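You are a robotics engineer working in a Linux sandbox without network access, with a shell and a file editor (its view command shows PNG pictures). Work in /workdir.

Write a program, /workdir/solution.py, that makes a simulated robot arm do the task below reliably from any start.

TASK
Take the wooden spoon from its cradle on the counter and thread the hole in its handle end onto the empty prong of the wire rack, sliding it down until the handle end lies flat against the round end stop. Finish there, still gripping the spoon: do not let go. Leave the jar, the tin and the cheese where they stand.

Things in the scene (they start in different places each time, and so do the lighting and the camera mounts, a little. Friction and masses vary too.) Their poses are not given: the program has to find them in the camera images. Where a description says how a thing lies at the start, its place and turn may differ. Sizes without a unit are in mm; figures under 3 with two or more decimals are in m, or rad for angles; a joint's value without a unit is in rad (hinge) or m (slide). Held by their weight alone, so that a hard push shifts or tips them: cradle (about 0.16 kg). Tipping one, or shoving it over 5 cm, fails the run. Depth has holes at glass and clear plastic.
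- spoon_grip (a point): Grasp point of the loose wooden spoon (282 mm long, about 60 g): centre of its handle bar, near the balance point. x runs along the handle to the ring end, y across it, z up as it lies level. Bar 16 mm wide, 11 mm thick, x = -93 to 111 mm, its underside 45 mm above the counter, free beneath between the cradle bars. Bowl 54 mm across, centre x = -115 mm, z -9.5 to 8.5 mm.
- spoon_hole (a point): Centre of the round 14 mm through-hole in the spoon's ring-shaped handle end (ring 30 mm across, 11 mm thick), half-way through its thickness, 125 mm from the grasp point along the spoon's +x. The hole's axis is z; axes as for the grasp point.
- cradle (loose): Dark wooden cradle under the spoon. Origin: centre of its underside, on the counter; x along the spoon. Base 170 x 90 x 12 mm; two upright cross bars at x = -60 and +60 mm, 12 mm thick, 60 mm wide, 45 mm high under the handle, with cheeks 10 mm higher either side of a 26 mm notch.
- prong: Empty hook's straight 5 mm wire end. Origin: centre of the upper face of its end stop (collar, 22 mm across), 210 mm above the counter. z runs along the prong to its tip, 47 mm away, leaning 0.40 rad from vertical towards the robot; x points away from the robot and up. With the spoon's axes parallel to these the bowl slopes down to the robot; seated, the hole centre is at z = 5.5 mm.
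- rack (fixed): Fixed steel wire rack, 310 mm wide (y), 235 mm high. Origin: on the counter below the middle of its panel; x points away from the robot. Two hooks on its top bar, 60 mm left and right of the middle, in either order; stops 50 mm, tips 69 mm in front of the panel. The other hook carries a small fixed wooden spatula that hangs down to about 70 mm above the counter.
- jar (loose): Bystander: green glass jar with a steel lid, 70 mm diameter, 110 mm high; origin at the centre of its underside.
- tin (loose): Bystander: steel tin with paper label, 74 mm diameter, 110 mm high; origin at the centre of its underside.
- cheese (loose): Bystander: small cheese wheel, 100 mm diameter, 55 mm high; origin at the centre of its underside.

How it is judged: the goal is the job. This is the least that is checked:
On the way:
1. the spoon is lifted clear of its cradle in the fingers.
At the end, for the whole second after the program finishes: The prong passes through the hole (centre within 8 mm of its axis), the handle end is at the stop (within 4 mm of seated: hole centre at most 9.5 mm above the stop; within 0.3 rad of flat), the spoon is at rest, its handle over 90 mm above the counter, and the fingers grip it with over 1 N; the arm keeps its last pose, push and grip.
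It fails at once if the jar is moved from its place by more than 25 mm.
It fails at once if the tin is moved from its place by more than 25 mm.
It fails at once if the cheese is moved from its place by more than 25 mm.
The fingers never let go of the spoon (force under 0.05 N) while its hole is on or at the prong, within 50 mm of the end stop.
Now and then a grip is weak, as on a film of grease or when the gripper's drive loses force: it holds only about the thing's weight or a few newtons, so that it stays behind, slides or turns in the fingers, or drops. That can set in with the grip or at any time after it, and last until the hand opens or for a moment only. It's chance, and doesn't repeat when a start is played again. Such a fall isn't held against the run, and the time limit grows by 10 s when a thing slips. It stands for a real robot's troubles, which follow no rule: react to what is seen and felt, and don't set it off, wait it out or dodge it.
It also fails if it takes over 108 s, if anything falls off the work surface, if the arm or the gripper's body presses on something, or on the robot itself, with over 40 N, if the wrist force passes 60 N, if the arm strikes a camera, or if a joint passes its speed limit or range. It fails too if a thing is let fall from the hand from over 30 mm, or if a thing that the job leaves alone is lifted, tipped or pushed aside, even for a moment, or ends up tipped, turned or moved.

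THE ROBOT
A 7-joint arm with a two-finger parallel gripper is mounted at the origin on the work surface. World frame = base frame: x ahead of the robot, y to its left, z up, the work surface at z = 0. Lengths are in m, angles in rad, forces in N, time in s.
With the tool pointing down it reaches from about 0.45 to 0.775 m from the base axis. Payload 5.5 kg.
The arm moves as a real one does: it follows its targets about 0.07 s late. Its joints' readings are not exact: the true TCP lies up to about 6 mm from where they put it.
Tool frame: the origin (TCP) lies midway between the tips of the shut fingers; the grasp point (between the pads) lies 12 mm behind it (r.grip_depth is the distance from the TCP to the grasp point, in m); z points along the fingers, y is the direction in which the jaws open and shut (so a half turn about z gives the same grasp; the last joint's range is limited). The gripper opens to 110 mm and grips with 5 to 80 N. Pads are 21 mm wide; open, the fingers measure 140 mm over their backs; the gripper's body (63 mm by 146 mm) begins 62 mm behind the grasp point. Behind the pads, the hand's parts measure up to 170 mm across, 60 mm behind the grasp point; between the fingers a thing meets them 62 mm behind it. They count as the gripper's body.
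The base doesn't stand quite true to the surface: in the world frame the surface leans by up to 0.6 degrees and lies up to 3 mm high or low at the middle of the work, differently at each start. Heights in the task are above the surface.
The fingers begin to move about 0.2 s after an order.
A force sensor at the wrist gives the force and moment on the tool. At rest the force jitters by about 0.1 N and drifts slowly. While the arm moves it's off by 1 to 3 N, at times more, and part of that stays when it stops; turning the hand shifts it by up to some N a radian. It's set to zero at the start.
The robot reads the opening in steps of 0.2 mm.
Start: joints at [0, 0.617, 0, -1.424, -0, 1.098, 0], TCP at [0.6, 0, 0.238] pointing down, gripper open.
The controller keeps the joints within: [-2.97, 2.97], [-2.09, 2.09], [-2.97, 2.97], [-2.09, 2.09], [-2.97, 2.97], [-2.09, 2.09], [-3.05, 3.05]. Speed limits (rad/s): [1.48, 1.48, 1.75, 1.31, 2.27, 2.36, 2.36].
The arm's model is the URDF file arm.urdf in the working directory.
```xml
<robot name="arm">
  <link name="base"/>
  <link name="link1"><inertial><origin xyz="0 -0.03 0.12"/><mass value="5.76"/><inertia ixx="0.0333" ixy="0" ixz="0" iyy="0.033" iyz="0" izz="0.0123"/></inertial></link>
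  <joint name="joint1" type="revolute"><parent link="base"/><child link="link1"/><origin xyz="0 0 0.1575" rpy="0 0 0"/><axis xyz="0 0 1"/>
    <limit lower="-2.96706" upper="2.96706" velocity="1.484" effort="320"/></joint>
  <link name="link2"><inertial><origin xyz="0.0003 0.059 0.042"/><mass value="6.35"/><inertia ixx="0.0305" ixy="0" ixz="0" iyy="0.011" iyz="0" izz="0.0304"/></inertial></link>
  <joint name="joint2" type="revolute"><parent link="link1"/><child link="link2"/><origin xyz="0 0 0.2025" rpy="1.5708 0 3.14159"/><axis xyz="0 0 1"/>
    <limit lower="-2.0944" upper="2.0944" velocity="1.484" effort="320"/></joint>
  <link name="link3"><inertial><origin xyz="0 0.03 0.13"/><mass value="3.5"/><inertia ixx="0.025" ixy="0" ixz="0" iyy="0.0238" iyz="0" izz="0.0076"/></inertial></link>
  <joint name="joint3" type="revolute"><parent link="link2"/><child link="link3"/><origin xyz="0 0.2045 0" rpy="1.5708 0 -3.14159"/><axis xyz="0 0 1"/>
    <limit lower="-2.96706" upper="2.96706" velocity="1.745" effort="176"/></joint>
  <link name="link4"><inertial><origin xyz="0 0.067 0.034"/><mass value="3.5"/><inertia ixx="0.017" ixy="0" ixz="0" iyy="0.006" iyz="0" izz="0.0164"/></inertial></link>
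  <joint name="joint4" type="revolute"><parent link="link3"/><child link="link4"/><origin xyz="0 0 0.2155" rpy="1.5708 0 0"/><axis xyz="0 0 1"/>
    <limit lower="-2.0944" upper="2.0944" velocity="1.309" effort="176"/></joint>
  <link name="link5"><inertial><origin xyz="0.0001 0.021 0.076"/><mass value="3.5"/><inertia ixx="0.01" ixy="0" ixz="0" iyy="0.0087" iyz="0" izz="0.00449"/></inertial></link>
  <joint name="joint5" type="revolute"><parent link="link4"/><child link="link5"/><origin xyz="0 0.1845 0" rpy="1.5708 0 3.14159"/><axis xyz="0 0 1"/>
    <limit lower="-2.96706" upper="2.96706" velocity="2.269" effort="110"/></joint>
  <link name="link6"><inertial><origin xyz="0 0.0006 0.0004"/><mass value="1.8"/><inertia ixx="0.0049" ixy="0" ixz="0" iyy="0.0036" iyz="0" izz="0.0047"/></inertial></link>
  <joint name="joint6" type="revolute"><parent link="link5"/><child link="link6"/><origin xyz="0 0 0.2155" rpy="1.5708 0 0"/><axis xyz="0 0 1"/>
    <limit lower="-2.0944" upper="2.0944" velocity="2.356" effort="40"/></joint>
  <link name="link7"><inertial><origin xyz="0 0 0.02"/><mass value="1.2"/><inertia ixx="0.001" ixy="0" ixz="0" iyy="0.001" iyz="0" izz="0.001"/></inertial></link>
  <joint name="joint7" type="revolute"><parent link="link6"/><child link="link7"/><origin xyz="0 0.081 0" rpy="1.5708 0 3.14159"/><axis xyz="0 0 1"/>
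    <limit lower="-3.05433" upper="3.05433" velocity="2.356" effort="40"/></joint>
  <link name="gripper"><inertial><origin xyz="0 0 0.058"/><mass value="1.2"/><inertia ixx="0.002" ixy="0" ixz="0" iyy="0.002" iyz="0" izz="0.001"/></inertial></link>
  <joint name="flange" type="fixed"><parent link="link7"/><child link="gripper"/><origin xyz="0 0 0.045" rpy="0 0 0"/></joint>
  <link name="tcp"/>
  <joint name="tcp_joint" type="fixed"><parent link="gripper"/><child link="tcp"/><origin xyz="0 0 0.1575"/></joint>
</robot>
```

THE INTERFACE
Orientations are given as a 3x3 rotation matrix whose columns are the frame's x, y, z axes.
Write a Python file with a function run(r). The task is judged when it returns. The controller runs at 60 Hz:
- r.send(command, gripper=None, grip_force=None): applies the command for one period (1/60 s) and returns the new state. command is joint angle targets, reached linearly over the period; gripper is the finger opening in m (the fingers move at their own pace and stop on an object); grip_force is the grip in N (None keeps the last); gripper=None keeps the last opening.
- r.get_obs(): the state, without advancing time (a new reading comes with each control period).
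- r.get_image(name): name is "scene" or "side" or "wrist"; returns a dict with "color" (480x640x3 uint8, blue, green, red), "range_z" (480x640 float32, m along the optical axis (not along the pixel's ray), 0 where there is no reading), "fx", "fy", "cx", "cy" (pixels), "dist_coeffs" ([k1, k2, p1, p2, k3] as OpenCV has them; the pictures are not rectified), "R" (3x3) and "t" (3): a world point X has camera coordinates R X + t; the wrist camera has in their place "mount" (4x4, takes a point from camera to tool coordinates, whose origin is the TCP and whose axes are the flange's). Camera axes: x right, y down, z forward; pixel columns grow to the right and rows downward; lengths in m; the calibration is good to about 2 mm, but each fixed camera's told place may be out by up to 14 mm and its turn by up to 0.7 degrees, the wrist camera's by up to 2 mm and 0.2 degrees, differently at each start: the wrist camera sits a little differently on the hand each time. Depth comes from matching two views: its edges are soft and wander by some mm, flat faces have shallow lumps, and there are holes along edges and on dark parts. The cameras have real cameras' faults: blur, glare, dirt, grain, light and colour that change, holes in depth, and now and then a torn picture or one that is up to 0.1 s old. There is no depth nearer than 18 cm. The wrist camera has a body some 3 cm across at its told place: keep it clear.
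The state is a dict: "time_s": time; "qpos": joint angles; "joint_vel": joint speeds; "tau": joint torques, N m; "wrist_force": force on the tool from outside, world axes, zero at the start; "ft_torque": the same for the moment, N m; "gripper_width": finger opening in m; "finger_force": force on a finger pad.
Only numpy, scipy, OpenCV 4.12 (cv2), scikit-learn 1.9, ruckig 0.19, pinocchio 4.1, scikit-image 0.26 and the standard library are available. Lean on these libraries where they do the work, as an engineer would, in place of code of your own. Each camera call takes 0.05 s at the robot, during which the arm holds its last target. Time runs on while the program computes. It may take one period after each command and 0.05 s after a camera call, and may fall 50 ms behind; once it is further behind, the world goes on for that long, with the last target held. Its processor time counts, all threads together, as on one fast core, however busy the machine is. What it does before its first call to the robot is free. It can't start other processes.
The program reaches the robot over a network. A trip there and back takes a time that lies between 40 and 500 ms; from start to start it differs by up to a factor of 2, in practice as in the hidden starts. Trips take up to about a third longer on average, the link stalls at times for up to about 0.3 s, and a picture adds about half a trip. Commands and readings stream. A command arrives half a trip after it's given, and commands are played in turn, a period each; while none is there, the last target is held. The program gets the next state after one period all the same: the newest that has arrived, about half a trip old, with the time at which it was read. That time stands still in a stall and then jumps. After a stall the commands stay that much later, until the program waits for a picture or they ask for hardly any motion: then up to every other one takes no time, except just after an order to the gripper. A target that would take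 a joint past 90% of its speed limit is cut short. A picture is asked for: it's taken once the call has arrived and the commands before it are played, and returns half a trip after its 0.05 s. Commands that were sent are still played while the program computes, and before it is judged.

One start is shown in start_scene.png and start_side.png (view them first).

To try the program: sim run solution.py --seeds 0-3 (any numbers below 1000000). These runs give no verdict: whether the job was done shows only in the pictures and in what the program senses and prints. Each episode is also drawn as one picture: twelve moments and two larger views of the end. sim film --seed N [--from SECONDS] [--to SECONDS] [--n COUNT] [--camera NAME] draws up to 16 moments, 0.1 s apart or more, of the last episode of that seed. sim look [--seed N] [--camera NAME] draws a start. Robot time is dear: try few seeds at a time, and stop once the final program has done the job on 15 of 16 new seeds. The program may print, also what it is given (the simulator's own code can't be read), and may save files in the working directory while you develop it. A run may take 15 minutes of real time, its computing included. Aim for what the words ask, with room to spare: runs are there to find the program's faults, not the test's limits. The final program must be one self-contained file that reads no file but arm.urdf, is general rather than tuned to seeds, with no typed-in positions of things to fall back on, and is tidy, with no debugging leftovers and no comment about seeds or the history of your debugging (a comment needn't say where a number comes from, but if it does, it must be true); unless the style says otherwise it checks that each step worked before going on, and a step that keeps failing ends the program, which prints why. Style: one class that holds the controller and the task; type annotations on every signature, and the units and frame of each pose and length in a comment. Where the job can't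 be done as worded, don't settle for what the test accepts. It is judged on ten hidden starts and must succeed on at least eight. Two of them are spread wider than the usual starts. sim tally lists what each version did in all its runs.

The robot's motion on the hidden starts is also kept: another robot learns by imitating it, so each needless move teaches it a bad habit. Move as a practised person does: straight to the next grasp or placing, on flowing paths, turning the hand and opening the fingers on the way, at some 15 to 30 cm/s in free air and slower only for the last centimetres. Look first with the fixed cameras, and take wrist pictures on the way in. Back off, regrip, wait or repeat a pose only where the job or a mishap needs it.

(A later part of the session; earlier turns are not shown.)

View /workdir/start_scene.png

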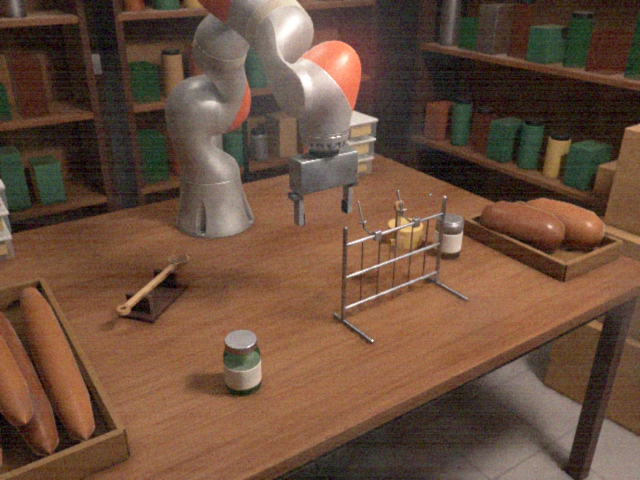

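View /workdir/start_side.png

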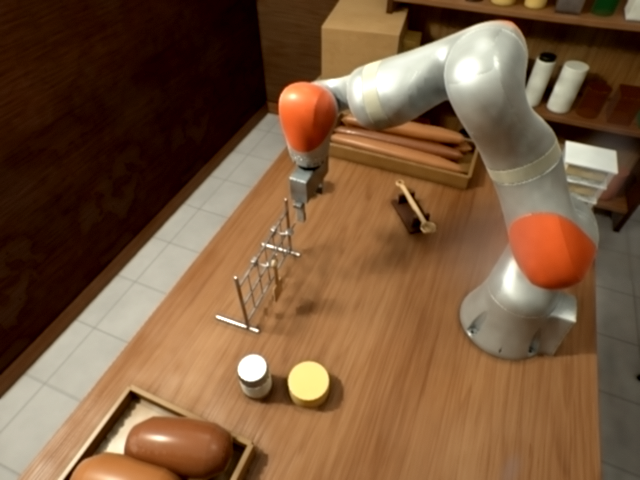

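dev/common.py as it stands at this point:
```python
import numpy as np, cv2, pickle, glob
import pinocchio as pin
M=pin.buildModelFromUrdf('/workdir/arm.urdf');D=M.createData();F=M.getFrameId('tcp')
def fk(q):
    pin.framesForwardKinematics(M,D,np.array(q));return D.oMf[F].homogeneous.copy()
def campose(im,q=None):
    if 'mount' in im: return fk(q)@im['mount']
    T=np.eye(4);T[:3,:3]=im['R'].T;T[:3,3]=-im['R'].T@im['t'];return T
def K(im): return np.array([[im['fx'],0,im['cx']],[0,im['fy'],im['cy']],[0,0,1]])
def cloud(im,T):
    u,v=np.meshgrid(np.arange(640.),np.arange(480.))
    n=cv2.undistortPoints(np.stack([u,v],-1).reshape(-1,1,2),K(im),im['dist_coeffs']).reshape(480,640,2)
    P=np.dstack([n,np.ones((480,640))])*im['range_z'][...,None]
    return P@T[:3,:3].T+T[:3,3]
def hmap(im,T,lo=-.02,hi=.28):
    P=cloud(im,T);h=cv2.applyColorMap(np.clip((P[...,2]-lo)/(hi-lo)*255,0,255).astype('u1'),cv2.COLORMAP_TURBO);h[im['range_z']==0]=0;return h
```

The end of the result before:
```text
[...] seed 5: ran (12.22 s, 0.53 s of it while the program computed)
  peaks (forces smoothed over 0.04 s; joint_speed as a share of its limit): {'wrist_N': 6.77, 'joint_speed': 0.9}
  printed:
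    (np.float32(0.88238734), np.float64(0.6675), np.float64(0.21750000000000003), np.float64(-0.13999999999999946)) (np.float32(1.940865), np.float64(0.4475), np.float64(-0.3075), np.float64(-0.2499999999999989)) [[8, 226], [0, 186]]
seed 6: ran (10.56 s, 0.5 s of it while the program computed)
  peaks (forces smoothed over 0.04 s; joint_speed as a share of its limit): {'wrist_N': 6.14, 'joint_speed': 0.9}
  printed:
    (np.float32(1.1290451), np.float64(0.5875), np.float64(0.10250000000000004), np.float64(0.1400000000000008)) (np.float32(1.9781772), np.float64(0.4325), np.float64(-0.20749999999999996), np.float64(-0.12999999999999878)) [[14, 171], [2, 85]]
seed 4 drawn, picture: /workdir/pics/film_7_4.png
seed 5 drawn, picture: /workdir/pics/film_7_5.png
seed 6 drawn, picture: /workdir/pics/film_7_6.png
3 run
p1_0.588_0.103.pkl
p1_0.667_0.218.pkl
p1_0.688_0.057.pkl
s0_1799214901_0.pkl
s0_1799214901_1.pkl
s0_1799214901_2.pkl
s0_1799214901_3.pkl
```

```bash
cd /workdir/dev; cat > v2.py <<'E'
from common import *
np.set_printoptions(precision=3,suppress=True,linewidth=160)
fs=sorted(glob.glob('../data/p1_*'))
for k,sel in enumerate([(2,3,4),(5,6)]):
  rows=[]
  for f in fs:
    d=pickle.load(open(f,'rb'))
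    ims=[d['pics'][i] for i in sel]
    rows.append(np.hstack([i['color'] for i in ims]+[hmap(ims[-1],campose(ims[-1],ims[-1]['q']),hi=.28 if k==0 else .07)][:k]))
    if k==0:
        Q=np.array([l[0] for l in d['log']]);V=np.abs(np.diff(Q,axis=0))*60;print(V.max(0),V.argmax(0),Q.min(0),Q.max(0))
        print([np.abs(i['q']-i['qc']).max() for i in d['pics']])
  cv2.imwrite(f'../m{k}.png',np.vstack(rows))
E
python v2.py
```

View /workdir/m0.png

View /workdir/m1.png

```text
[0.708 0.69  0.    1.379 0.22  1.077 0.814] [146  29   0  90 152  90 147] [-0.418  0.076  0.    -2.067 -0.007  0.755 -0.388] [ 0.193  0.648  0.    -1.411  0.086  1.265  0.057]
[np.float64(2.5538754393485293e-06), np.float64(3.072743735677008e-06), np.float64(3.6646057071099136e-06), np.float64(3.769884293569614e-06), np.float64(2.0035859098488373e-06), np.float64(5.819133409801225e-06), np.float64(2.916079923309667e-06)]
[0.721 0.542 0.    1.429 0.218 1.129 0.787] [273 113   0 114 119 115  43] [-0.573  0.275  0.    -1.7   -0.108  0.856 -0.323] [ 0.514  0.756  0.    -1.203  0.021  1.385  0.691]
[np.float64(3.8306996856748956e-06), np.float64(4.594671852438816e-06), np.float64(2.3937044615340852e-06), np.float64(4.743196258982785e-06), np.float64(2.623580040383988e-06), np.float64(3.148516073414598e-06), np.float64(2.701748023969941e-06)]
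[0.656 0.633 0.    1.537 0.078 1.199 0.452] [215  72   0  72 198  73  27] [-0.634  0.285  0.    -1.812 -0.036  0.914  0.   ] [ 0.142  0.817  0.    -1.291  0.018  1.355  0.188]
[np.float64(3.4210183831814584e-06), np.float64(4.324156449999426e-06), np.float64(1.9073684582870953e-06), np.float64(3.200023687977005e-06), np.float64(6.2225918084912735e-06), np.float64(1.637236977991563e-06), np.float64(2.269060265458478e-06)]
```

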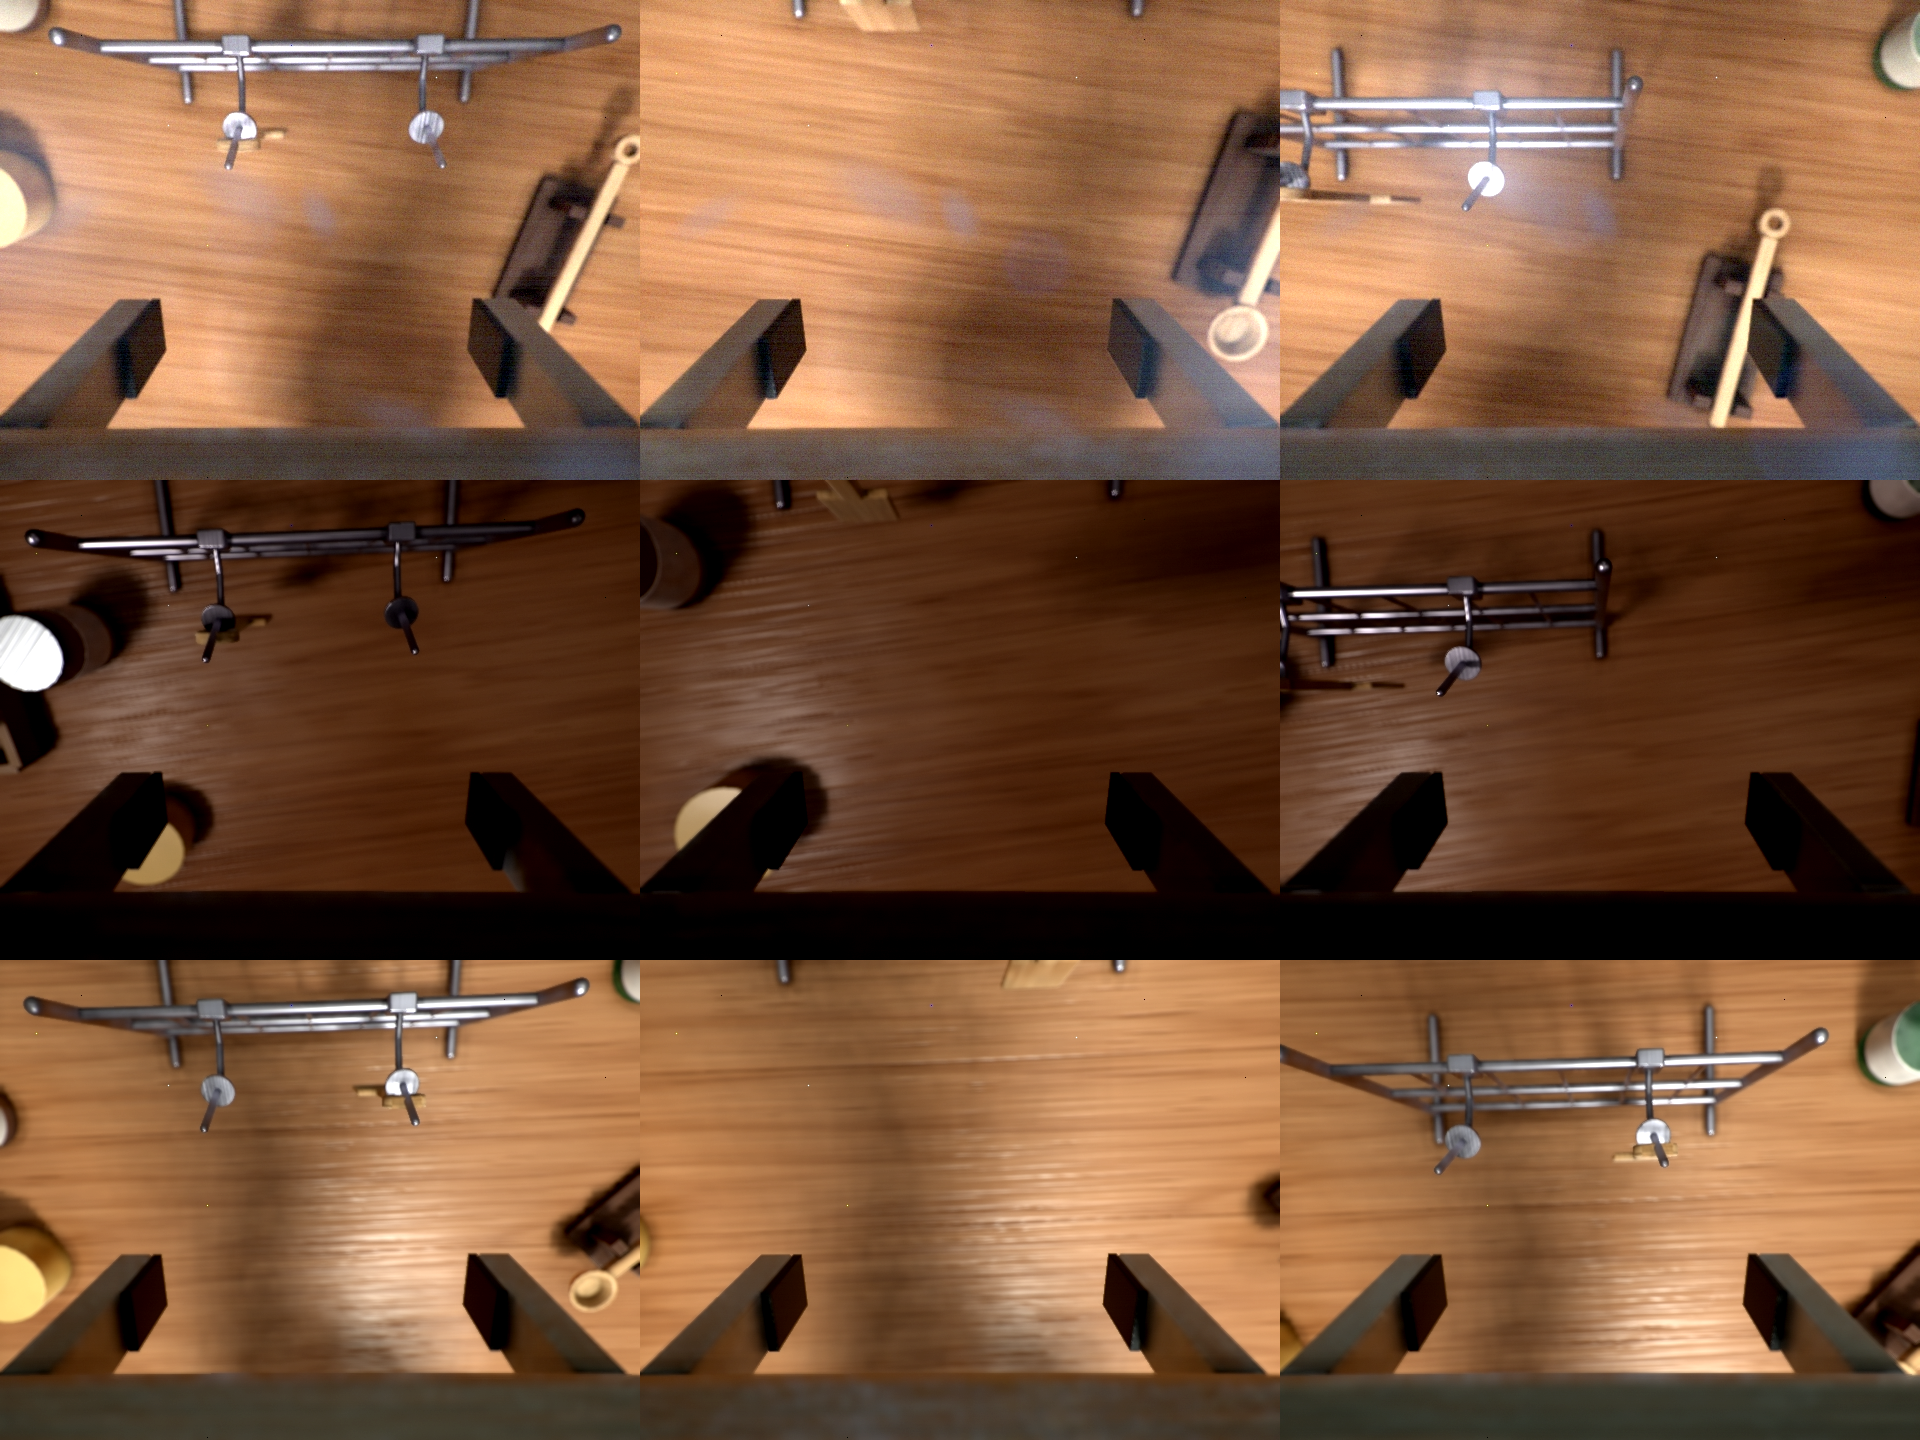

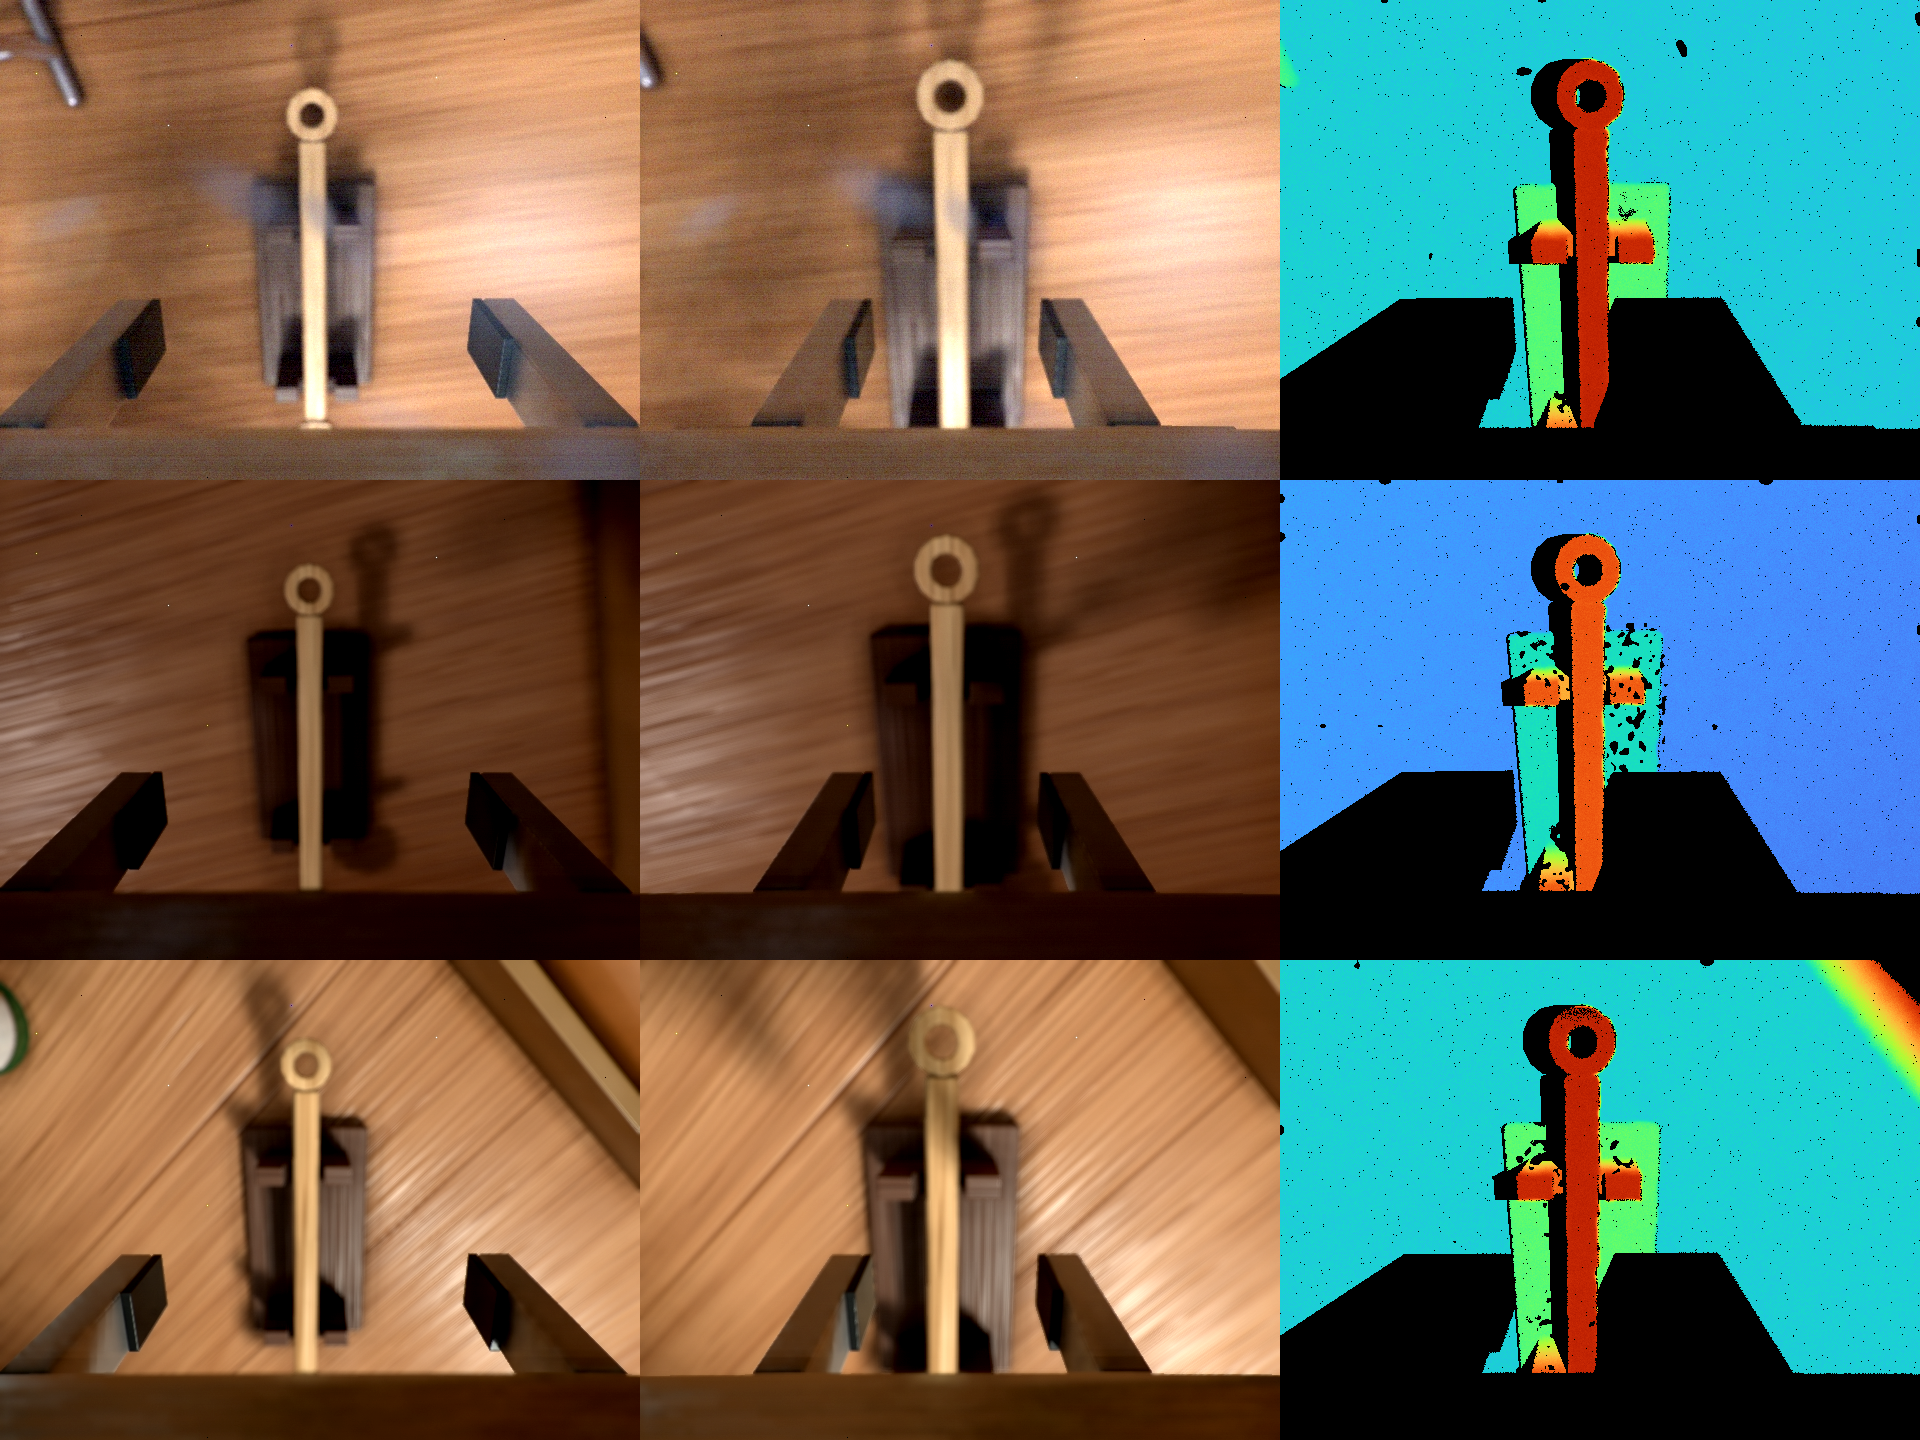

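```bash
cd /workdir/dev; cat > v3.py <<'E'
from common import *
np.set_printoptions(precision=4,suppress=True,linewidth=160)
fs=sorted(glob.glob('../data/p1_*'))
rows=[];r2=[]
for f in fs:
    d=pickle.load(open(f,'rb'));ims=[d['pics'][i] for i in (2,4)]
    print(ims[0]['mount'][:3].ravel())
    rows.append(np.hstack([cv2.resize(hmap(i,campose(i,i['q']))[:260],None,fx=1.5,fy=1.5,interpolation=0) for i in ims]))
    R=d['R'];P=np.vstack([cloud(i,campose(i,i['q']))[i['range_z']>0] for i in ims]);L=(P-R[:3,3])@R[:3,:3]
    L=L[(abs(L[:,0])<.1)&(abs(L[:,1])<.19)]
    def pl(a,b,w,h,x0,y0,s=2000):
        img=np.zeros((h,w,3),'u1')
        for g in np.arange(-.3,.3,.01):
            c=(70,70,70) if round(g*100)%5==0 else (30,30,30)
            cv2.line(img,(int((g-x0)*s),0),(int((g-x0)*s),h),c);cv2.line(img,(0,int((y0-g)*s)),(w,int((y0-g)*s)),c)
        u=((a-x0)*s).astype(int);v=((y0-b)*s).astype(int);m=(u>=0)&(u<w)&(v>=0)&(v<h);img[v[m],u[m]]=255;return img
    H=L[L[:,2]>.15]
    r2.append(np.hstack([pl(L[:,1],L[:,2],760,560,-.19,.27),pl(L[:,0],L[:,2],400,560,-.1,.27),pl(H[:,1],H[:,0],760,560,-.19,.1)]))
cv2.imwrite('../m0.png',np.vstack(rows));cv2.imwrite('../m1.png',np.vstack(r2))
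E
python v3.py
```

View /workdir/m0.png

View /workdir/m1.png

```text
[-0.0004  0.9543  0.2989 -0.0774 -1.     -0.0009  0.0015 -0.0023  0.0017 -0.2989  0.9543 -0.1366]
[-0.0004  0.9543  0.2989 -0.0774 -1.     -0.0009  0.0015 -0.0023  0.0017 -0.2989  0.9543 -0.1366]
[-0.0004  0.9543  0.2989 -0.0774 -1.     -0.0009  0.0015 -0.0023  0.0017 -0.2989  0.9543 -0.1366]
```

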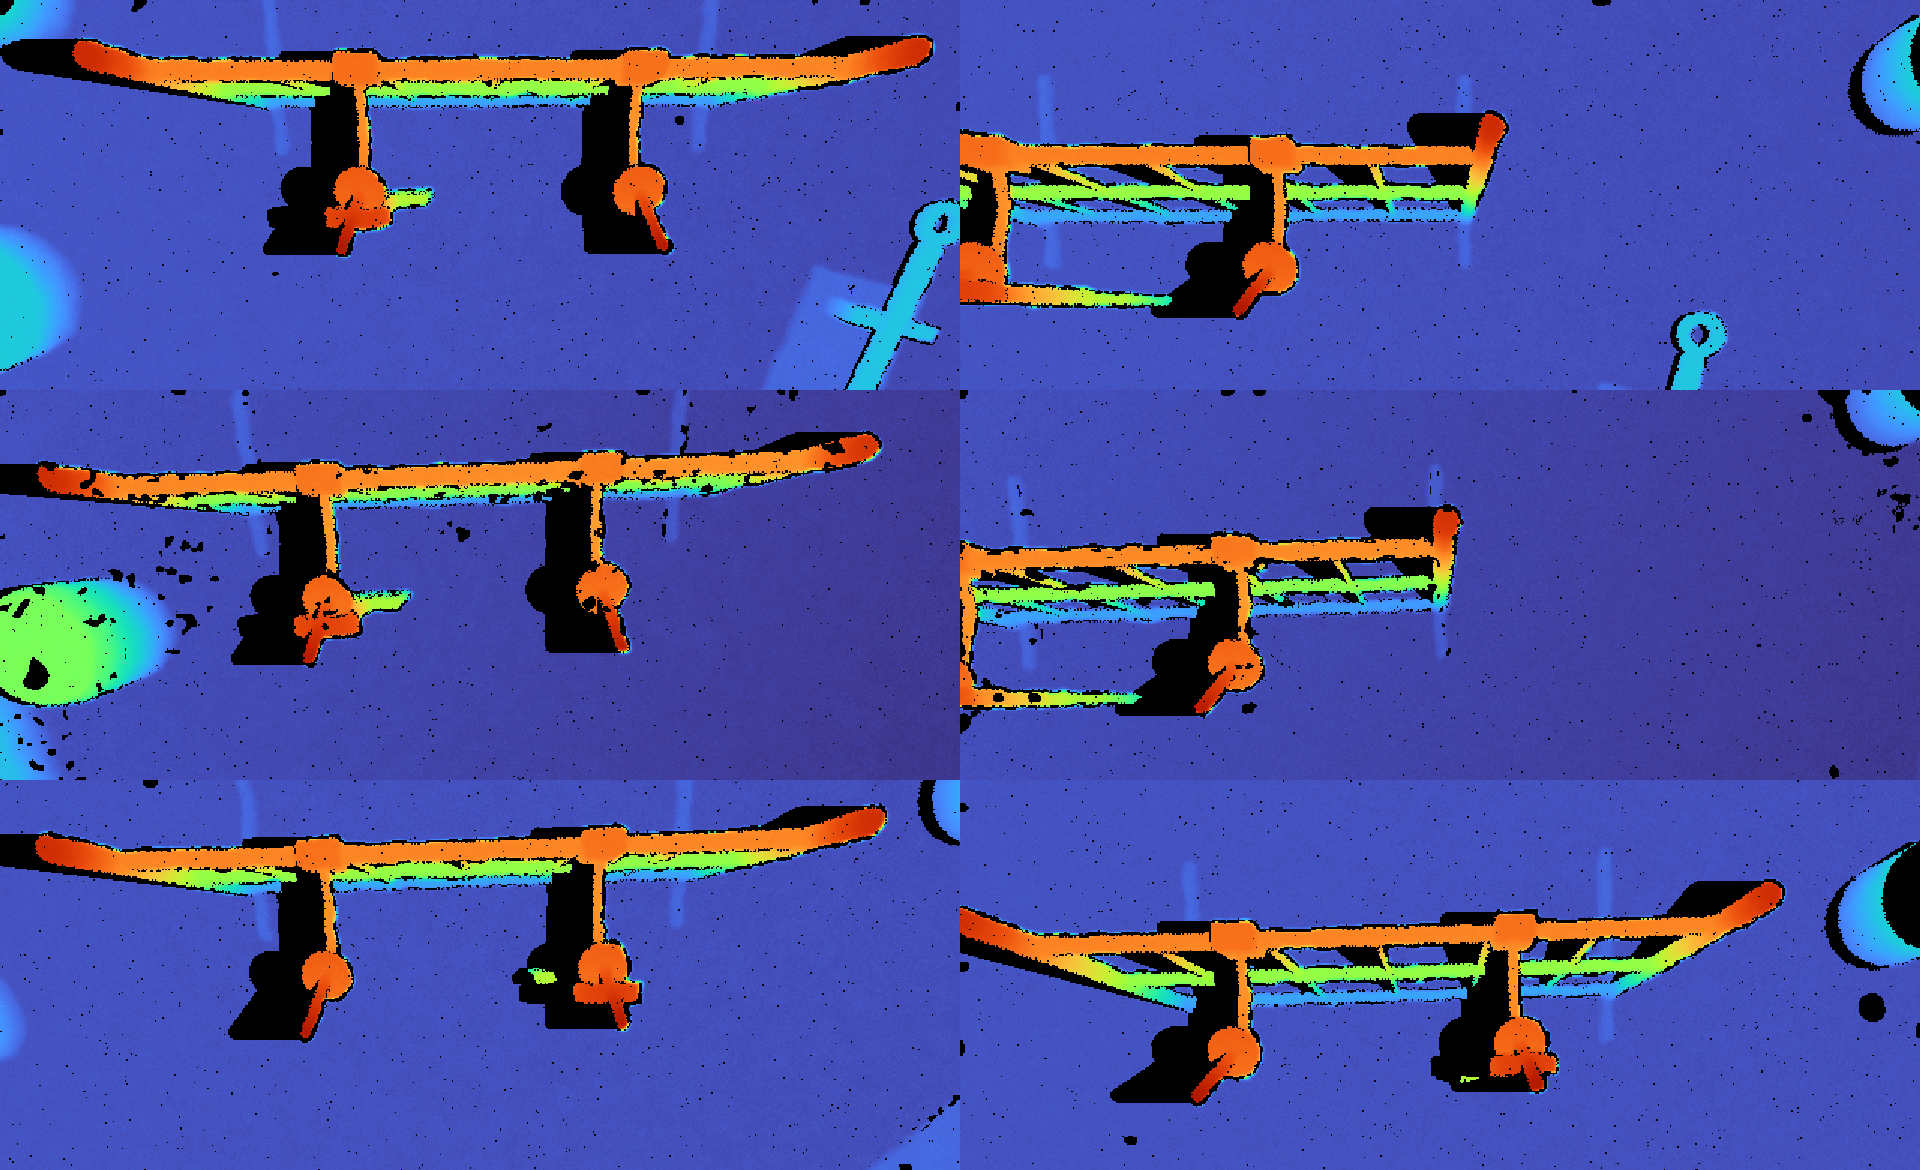

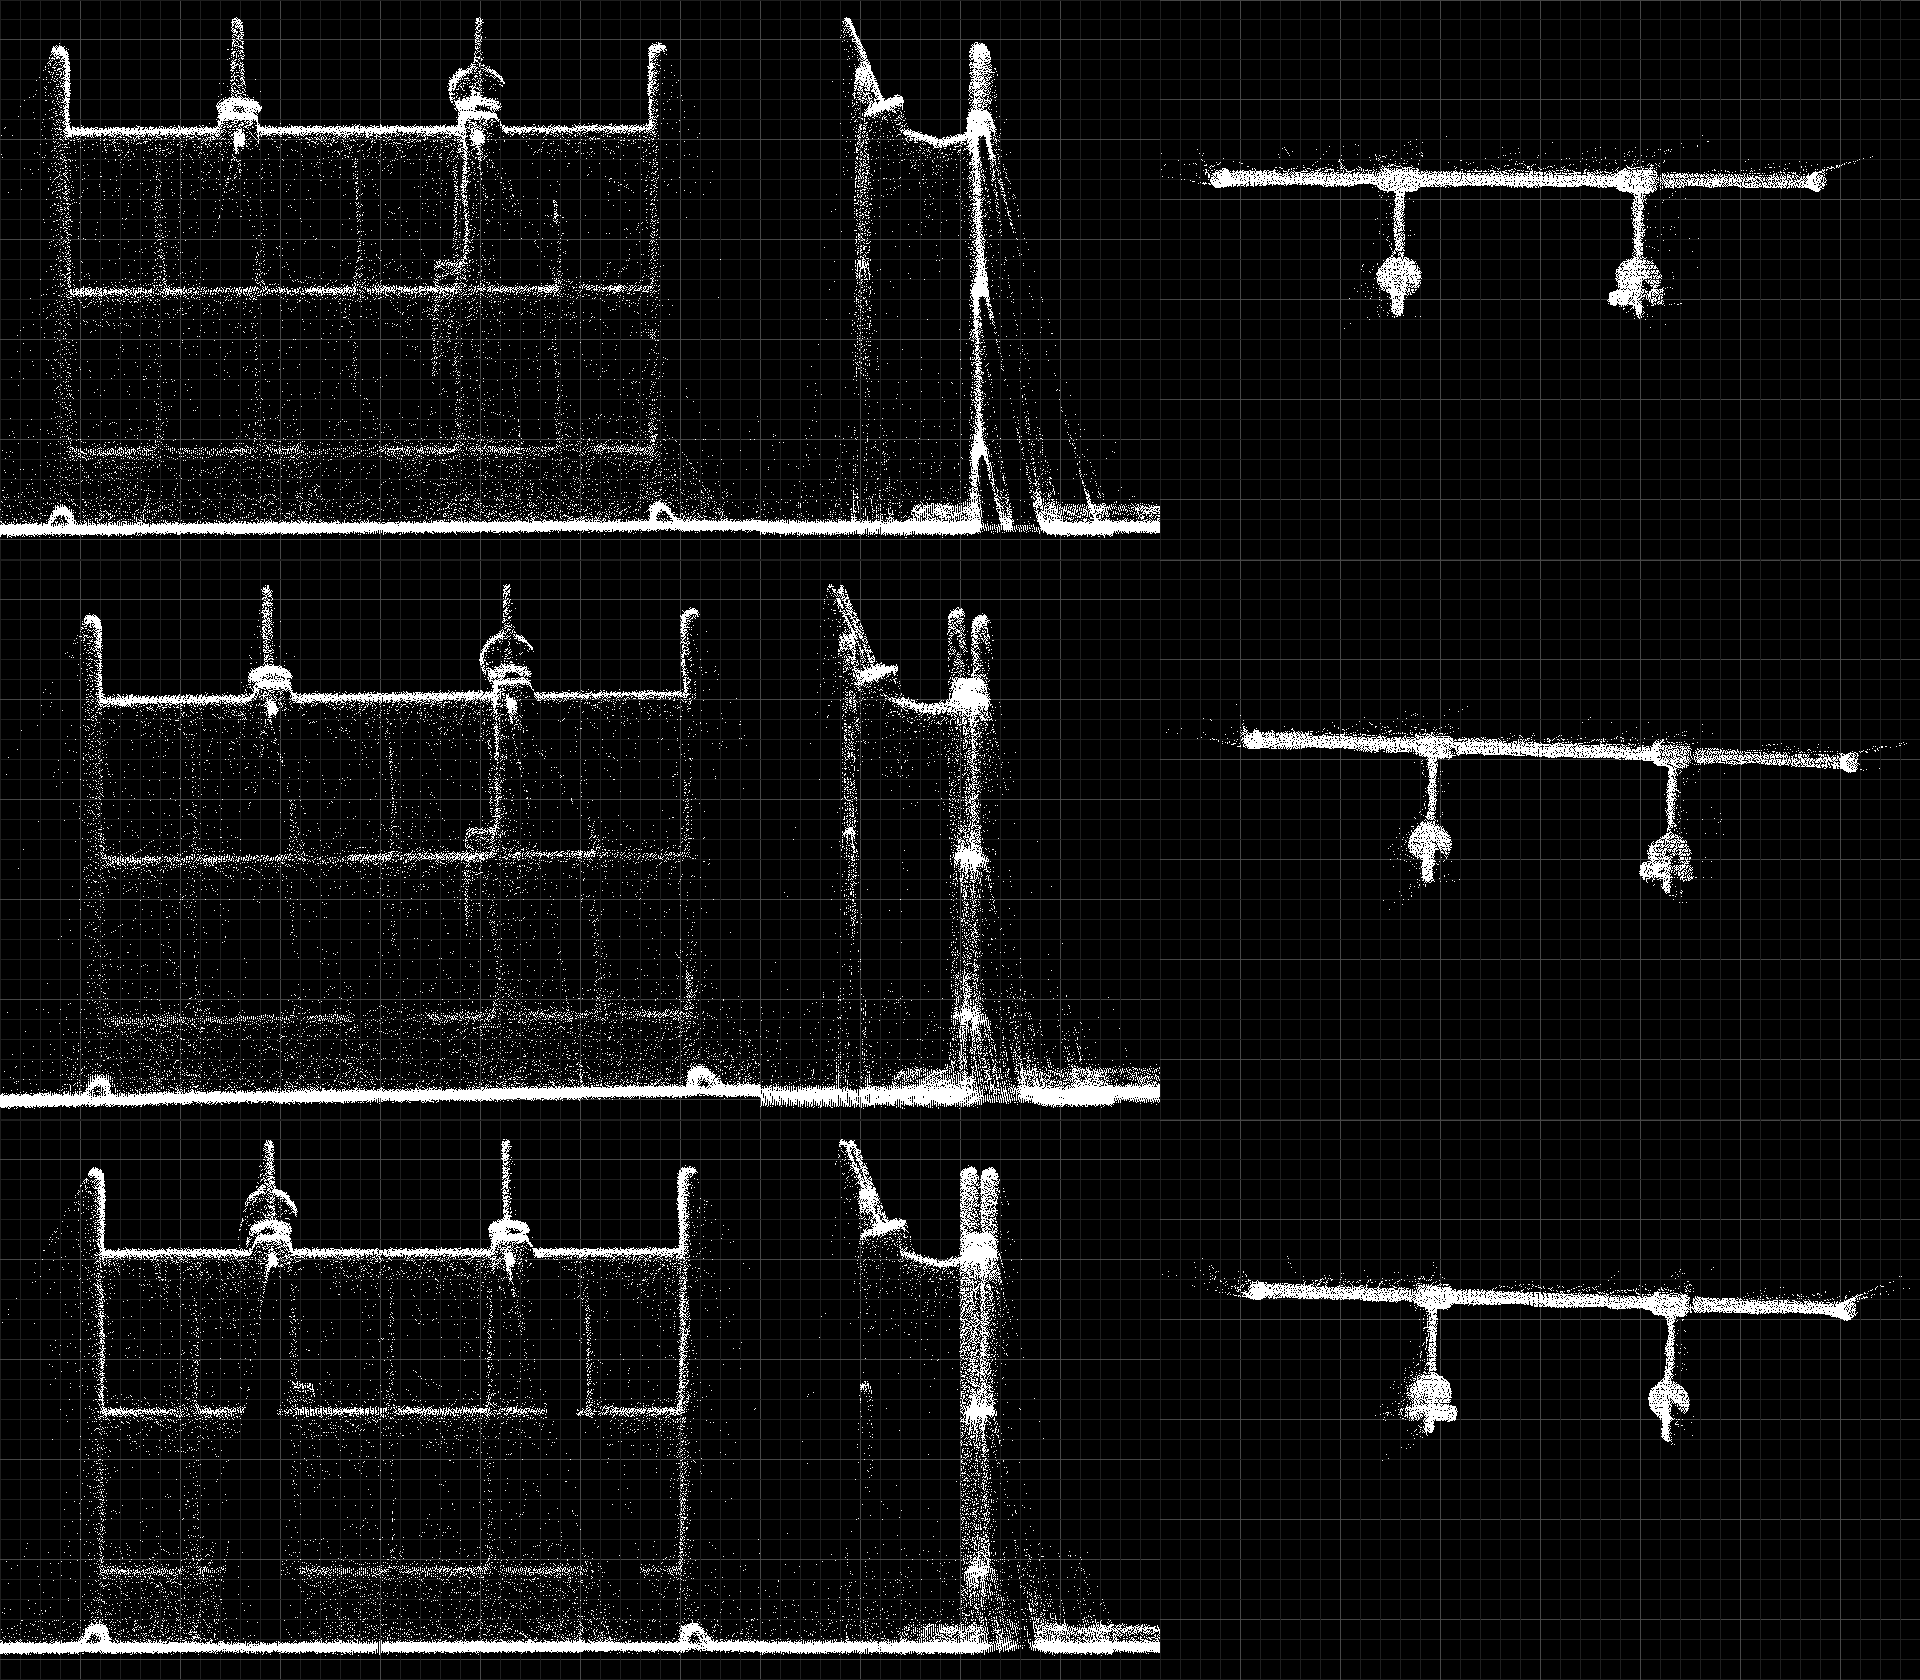

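```bash
cd /workdir; for s in $(seq 12 41); do sim look --seed $s --camera side; done | awk '{print $2}' > dev/l.txt; python -c "
import cv2,numpy as np
im=[cv2.imread(f.strip())[140:430,170:520] for f in open('dev/l.txt')]
cv2.imwrite('m.png',np.vstack([np.hstack(im[i:i+6]) for i in range(0,30,6)]))
"
```

View /workdir/m.png

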